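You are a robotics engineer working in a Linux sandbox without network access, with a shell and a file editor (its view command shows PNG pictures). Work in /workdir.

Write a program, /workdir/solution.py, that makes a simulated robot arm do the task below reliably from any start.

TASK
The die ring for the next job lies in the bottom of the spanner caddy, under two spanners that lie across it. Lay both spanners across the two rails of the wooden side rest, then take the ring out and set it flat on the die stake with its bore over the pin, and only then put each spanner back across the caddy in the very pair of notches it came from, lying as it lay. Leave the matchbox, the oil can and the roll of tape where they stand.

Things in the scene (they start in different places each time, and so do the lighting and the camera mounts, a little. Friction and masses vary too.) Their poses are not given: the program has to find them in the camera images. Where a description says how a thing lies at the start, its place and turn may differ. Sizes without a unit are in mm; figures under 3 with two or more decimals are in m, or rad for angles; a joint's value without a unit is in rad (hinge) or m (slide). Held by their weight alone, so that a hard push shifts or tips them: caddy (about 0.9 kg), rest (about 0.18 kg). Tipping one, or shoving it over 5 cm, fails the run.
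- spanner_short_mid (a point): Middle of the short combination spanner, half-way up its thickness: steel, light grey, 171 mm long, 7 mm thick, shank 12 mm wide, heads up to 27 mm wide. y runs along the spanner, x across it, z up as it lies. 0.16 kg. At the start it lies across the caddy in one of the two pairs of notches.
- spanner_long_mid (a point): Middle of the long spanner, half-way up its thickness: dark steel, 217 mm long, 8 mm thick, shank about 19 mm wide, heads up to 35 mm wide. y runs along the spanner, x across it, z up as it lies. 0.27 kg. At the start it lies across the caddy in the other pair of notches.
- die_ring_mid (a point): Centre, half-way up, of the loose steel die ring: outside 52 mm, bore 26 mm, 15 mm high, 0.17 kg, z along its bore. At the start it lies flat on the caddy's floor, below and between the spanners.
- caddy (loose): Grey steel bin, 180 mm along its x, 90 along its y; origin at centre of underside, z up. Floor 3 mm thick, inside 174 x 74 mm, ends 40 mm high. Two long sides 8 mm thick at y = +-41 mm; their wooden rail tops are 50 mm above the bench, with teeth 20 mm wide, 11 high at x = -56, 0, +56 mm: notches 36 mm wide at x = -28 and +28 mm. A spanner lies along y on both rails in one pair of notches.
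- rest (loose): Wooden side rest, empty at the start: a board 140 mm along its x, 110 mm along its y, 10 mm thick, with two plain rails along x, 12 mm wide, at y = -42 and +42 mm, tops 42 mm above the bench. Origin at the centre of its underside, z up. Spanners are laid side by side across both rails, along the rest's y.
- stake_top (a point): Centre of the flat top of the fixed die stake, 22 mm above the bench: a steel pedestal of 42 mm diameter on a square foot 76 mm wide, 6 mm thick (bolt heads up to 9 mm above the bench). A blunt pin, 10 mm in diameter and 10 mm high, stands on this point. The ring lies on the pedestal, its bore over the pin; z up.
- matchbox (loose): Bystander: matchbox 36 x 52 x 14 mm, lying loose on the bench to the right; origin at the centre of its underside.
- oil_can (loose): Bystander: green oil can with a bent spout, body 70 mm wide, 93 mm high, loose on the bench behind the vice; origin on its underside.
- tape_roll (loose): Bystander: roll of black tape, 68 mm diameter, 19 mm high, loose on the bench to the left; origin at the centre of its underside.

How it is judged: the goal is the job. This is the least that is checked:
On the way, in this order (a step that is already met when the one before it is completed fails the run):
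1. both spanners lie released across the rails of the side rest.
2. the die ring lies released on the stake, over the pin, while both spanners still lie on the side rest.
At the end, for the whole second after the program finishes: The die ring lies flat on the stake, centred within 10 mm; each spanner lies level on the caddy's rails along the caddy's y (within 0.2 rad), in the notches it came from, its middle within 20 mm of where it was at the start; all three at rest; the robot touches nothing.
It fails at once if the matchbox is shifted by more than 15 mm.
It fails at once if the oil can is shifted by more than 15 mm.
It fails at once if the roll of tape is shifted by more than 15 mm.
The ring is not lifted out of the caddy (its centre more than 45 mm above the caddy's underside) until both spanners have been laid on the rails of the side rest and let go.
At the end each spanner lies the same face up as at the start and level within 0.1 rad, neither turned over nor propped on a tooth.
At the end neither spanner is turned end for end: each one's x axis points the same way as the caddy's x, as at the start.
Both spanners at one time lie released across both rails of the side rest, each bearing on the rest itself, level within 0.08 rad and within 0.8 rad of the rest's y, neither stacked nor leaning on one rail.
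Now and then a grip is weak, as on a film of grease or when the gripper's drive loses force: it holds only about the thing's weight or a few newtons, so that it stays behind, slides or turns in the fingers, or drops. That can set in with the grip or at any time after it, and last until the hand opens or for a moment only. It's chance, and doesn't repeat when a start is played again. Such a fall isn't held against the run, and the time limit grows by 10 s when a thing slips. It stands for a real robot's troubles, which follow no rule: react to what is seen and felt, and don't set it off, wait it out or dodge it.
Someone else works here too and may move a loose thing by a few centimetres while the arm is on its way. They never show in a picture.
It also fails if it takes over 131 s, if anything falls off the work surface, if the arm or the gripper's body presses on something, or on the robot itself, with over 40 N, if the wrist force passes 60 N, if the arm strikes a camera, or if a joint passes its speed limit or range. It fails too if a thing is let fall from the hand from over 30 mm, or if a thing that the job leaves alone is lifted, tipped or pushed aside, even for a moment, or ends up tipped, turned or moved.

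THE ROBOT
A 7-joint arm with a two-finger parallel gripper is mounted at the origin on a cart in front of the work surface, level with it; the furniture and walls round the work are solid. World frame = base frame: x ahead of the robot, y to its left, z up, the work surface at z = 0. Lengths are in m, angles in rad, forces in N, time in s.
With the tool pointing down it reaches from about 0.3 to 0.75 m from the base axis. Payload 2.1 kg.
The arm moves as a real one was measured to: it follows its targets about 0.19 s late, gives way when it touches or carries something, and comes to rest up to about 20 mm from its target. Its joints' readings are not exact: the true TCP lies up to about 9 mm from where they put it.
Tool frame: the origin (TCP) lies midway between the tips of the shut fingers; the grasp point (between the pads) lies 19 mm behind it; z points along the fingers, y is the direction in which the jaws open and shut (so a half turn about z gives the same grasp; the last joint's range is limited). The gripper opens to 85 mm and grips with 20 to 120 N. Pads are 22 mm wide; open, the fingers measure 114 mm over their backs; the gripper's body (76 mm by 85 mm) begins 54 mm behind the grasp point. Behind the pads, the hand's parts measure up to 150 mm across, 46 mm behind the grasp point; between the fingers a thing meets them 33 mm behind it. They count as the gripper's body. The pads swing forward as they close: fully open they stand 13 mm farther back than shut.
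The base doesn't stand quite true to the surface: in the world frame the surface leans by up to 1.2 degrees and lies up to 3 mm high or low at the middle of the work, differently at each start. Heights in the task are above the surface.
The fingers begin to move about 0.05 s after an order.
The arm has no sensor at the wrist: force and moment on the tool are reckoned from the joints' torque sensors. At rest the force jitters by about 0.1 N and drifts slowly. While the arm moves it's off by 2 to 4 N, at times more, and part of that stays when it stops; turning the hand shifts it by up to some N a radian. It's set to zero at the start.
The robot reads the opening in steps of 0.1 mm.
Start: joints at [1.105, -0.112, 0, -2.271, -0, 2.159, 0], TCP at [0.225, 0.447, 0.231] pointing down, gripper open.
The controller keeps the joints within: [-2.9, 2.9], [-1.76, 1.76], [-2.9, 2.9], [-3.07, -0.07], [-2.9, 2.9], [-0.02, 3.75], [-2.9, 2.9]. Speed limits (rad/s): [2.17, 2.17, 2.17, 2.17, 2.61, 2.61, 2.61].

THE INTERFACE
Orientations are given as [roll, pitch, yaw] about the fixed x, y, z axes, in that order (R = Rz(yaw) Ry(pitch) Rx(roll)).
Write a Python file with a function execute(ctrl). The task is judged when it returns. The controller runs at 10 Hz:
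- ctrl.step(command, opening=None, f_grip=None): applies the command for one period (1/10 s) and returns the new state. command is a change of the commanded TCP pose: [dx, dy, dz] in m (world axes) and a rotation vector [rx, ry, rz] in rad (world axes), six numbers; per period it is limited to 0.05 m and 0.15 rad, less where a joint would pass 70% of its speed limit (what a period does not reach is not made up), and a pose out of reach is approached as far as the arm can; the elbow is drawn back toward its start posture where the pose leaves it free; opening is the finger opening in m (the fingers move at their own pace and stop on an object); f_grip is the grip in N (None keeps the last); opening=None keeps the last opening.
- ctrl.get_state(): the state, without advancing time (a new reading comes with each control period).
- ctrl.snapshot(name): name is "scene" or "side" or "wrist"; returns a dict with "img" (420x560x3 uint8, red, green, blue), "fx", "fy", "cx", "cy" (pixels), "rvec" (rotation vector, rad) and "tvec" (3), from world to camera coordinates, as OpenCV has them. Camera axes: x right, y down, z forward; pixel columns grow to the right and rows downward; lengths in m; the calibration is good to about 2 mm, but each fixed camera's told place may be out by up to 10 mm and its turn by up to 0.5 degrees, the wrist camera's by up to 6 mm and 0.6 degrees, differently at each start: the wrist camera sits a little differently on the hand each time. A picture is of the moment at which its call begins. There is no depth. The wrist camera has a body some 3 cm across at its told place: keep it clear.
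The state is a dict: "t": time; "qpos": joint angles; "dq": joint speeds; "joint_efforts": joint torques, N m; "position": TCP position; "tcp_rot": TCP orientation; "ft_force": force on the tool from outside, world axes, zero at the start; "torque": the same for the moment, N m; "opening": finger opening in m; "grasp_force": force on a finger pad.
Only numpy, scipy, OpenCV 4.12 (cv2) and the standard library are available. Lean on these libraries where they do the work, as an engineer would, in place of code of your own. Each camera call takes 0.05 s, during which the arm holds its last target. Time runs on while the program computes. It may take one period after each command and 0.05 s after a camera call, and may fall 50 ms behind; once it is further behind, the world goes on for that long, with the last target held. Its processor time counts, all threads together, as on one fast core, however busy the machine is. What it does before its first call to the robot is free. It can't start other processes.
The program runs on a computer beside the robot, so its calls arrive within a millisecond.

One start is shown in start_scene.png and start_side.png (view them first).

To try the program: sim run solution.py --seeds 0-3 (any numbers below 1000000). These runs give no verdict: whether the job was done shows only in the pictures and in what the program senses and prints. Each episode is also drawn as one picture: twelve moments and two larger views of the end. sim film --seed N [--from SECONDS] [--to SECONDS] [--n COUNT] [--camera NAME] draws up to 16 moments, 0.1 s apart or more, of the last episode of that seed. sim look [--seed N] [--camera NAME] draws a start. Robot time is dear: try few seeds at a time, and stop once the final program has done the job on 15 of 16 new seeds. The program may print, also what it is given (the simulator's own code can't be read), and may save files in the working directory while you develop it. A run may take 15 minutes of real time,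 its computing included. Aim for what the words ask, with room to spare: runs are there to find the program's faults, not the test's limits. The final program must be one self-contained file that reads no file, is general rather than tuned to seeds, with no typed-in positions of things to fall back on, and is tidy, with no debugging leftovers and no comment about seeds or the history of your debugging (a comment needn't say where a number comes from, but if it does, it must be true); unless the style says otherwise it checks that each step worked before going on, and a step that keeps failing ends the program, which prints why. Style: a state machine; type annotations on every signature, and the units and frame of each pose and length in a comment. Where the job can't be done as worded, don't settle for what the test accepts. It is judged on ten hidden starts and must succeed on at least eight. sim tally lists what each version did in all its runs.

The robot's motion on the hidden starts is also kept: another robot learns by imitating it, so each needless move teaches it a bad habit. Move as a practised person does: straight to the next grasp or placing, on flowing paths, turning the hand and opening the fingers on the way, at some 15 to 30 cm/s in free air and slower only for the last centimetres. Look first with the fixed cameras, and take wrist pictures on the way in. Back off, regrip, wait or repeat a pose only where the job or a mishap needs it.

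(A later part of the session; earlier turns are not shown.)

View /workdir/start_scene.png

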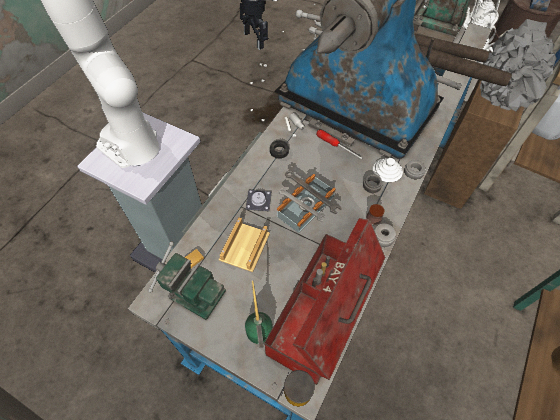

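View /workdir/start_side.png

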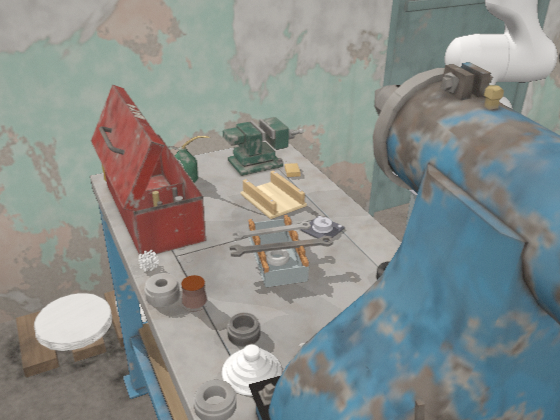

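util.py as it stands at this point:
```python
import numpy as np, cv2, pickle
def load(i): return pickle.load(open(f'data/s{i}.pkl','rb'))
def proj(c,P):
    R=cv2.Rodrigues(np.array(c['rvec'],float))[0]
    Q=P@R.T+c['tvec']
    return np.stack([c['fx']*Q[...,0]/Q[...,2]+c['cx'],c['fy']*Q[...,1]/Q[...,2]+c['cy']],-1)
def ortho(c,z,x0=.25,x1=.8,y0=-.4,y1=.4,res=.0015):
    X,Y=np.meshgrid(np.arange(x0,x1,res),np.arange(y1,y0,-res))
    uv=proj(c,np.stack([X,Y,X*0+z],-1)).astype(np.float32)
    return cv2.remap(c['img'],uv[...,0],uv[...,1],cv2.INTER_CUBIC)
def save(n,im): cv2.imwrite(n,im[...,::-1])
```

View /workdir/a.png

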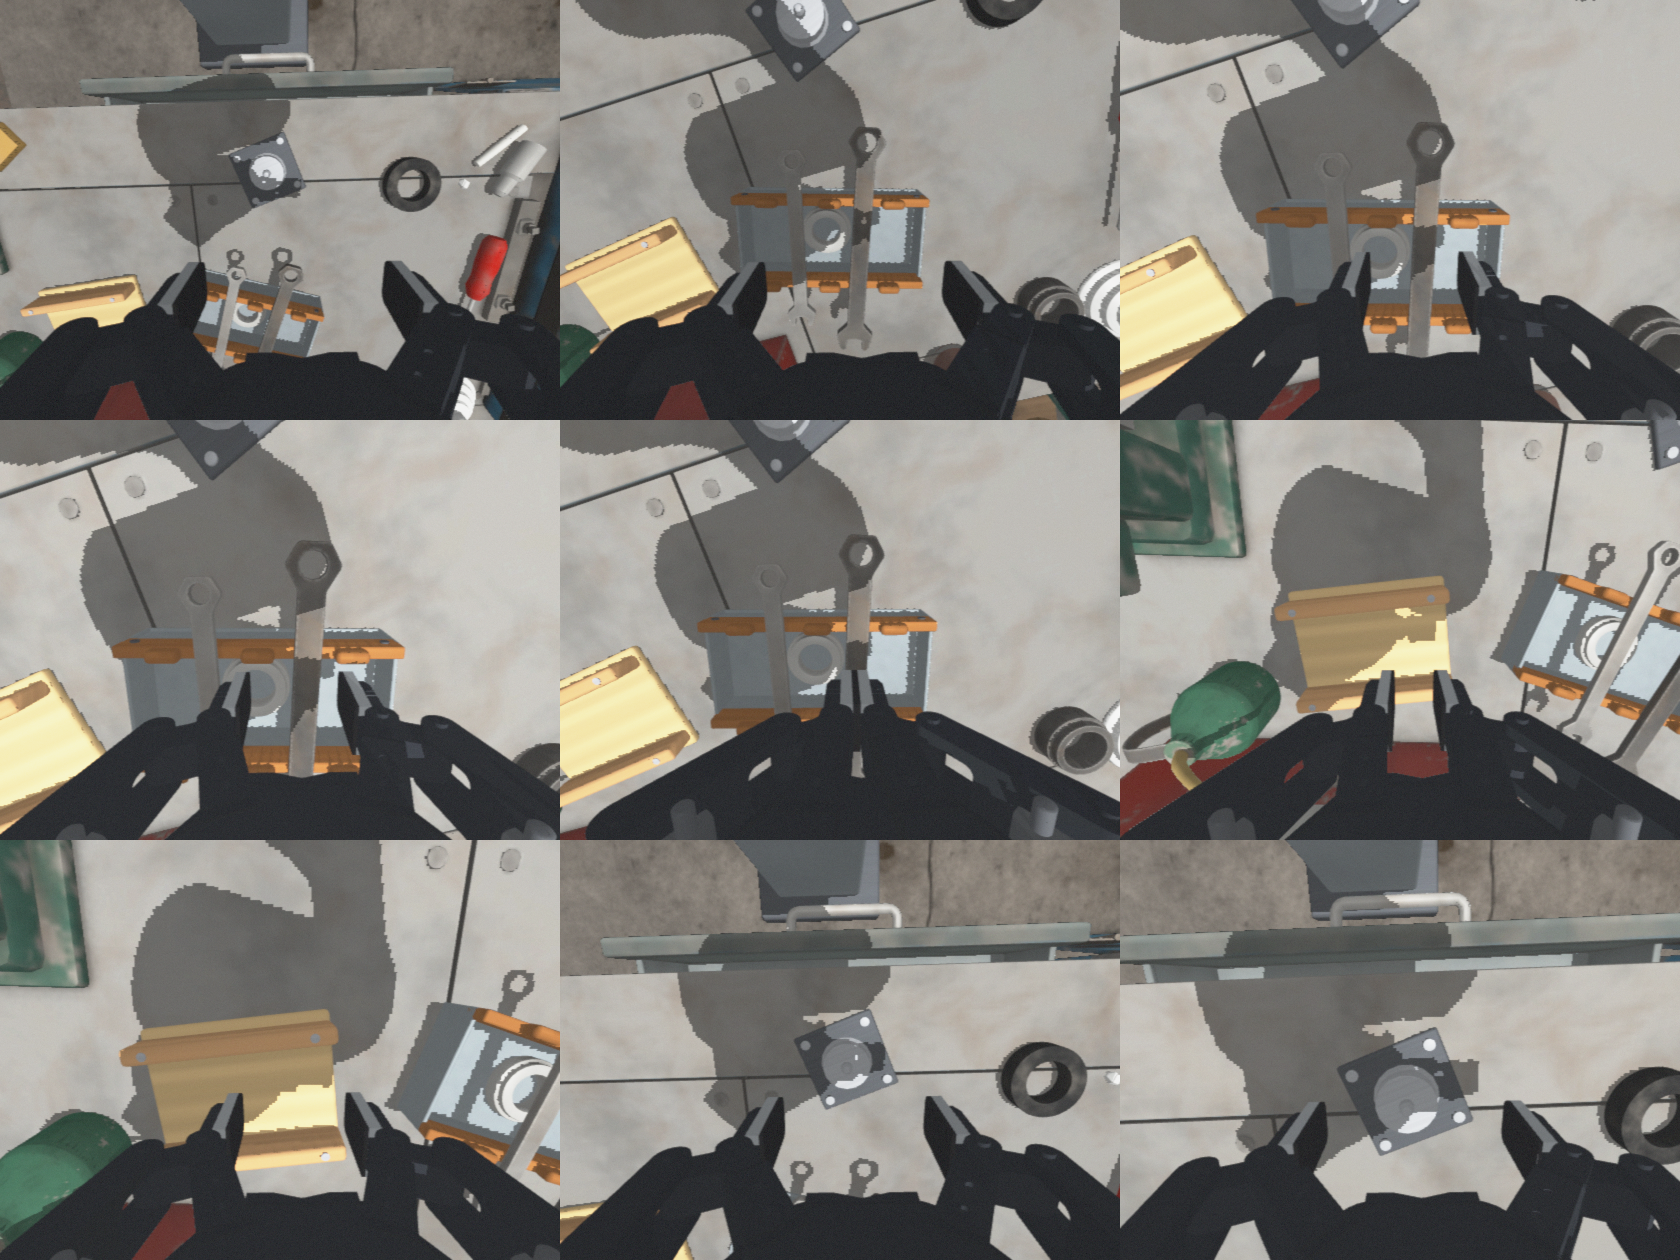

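```bash
cd /workdir; python3 -c "
from util import *
log,pics=pickle.load(open('data/p2.pkl','rb'))
st=[p for p in pics if p['tag']=='still']
out=[]
for i in (1,2):
  im=st[i]['img'][100:370,120:420]
  f=cv2.GaussianBlur(im.astype(np.float32),(0,0),.8)+1
  L=np.log(f)
  rb=np.clip(128+(L[...,0]-L[...,2])*600,0,255).astype(np.uint8)
  g=np.clip((L.mean(2)-3.9)*170,0,255).astype(np.uint8)
  out.append(np.hstack([cv2.resize(x,None,fx=2,fy=2,interpolation=cv2.INTER_CUBIC) for x in (im,np.dstack([rb]*3),np.dstack([g]*3))]))
save('a.png',np.vstack(out))
out=[]
for i in range(3):
  d=load(i); out.append(cv2.resize(d['wrist']['img'][230:,70:500],None,fx=2.5,fy=2.5,interpolation=cv2.INTER_CUBIC))
for i in (2,11,12): out.append(cv2.resize(st[i]['img'][230:,70:500],None,fx=2.5,fy=2.5,interpolation=cv2.INTER_CUBIC))
im=np.hstack([np.vstack(out[:3]),np.vstack(out[3:])]); save('b.png',(255*(im/255.)**.6).astype(np.uint8))
from scipy.spatial.transform import Rotation as Ro
for p in pics[:8]:
  R=cv2.Rodrigues(p['rvec'])[0]; C=-R.T@p['tvec']; Rt=Ro.from_euler('xyz',p['s']['tcp_rot']).as_matrix()
  print(p['tag'],Rt.T@(C-p['s']['position']),Ro.from_matrix(Rt.T@R.T).as_euler('xyz'))
"
```

View /workdir/a.png

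View /workdir/b.png

```text
start [-0.06696884  0.00057966 -0.14124022] [-2.71403221e-01  1.06056711e-03 -1.57099525e+00]
mv [-0.06696966  0.00060512 -0.14122892] [-2.71372478e-01  1.10557121e-03 -1.57088028e+00]
mv [-0.06593064 -0.00334528 -0.14194308] [-2.73367327e-01  4.81801229e-04 -1.58364471e+00]
mv [-0.06410611 -0.01118199 -0.14043908] [-2.69784488e-01  7.71630158e-04 -1.60704158e+00]
mv [-0.06901952 -0.01225831 -0.14051807] [-2.70053804e-01  2.98691780e-04 -1.61019434e+00]
mv [-0.06970465 -0.00524646 -0.1401711 ] [-2.68935565e-01  6.56070173e-04 -1.59086150e+00]
still [-0.06697079  0.00065634 -0.14122567] [-2.71351382e-01  1.26385558e-03 -1.57162418e+00]
still [-0.06696498  0.00068329 -0.14124267] [-2.71557383e-01  5.88905000e-04 -1.57096679e+00]
```

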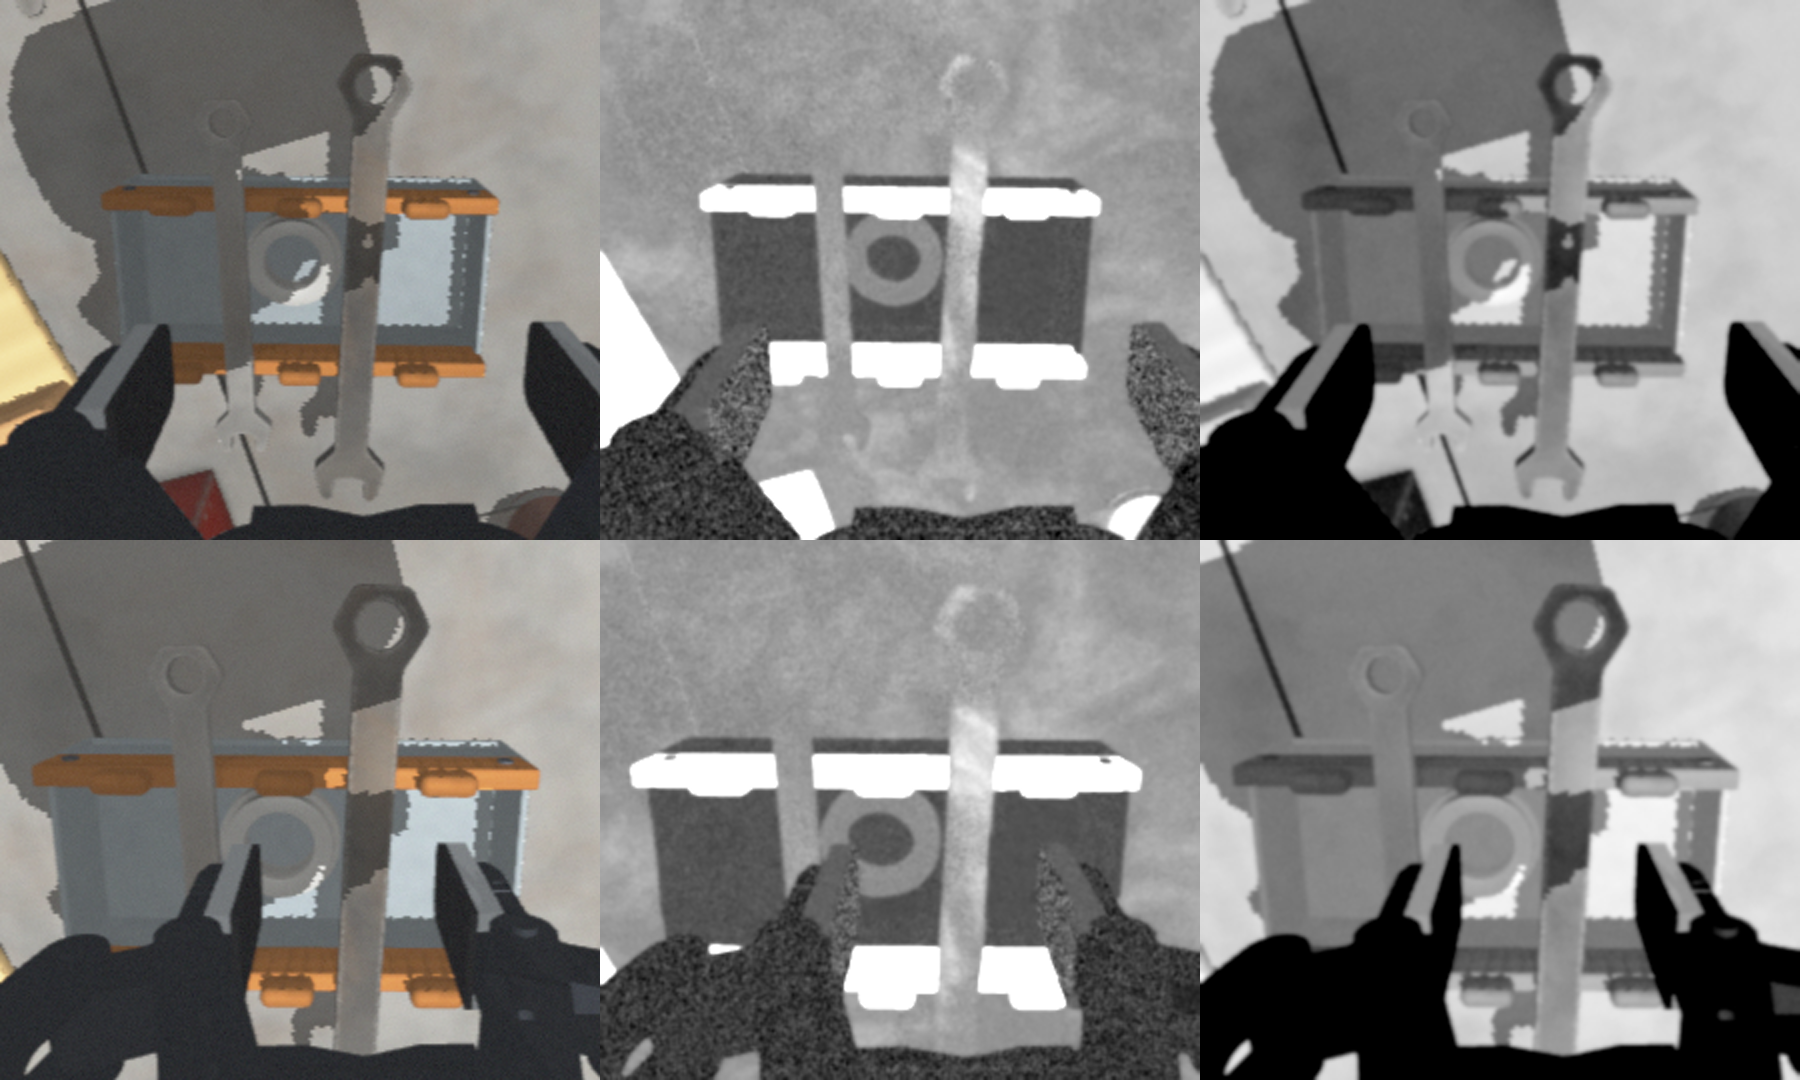

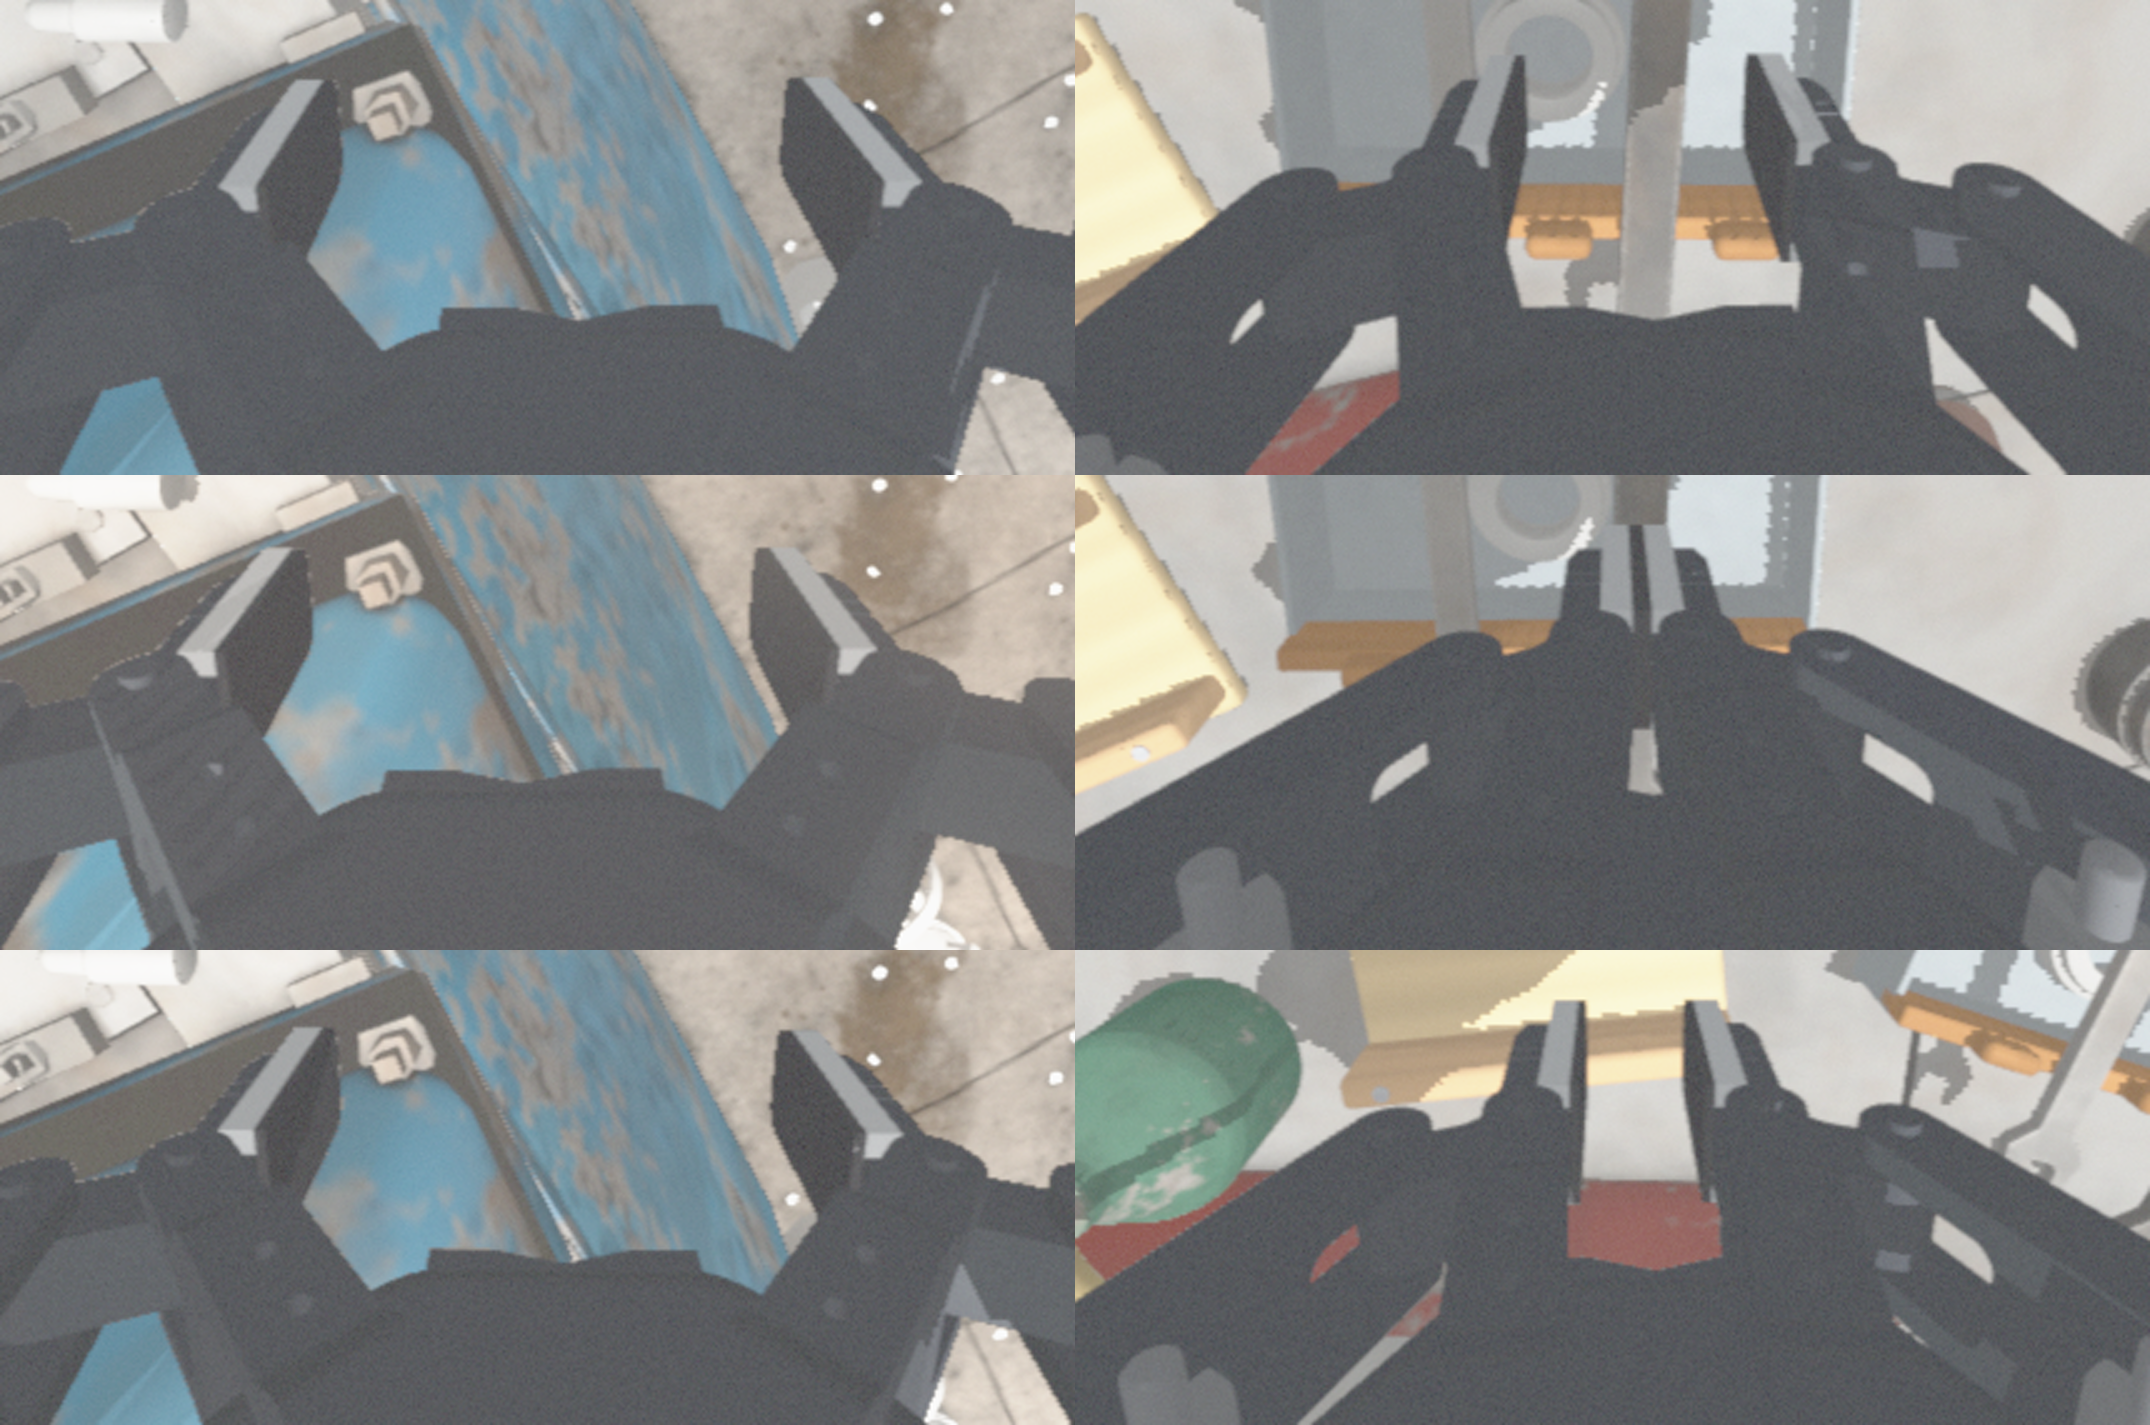

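```bash
cd /workdir; python3 -c "
from util import *
d=load(5)
a=cv2.resize(d['scene']['img'][150:420,130:450],None,fx=3,fy=3,interpolation=cv2.INTER_CUBIC)
b=cv2.resize(d['side']['img'][70:340,60:380],None,fx=3,fy=3,interpolation=cv2.INTER_CUBIC)
save('a.png',np.hstack([a,b]))
log,pics=pickle.load(open('data/p2.pkl','rb'))
st=[p for p in pics if p['tag']=='still']
o=[]
for i in (1,2):
  im=ortho(st[i],.055,.47,.76,-.04,.17,.0003)
  g=np.log(im.astype(np.float32).mean(2)+1); g=np.clip(128+(g-cv2.GaussianBlur(g,(0,0),12))*500,0,255).astype(np.uint8)
  o.append(np.hstack([im,np.dstack([g]*3)]))
save('b.png',np.vstack(o))
"
```

View /workdir/a.png

View /workdir/b.png

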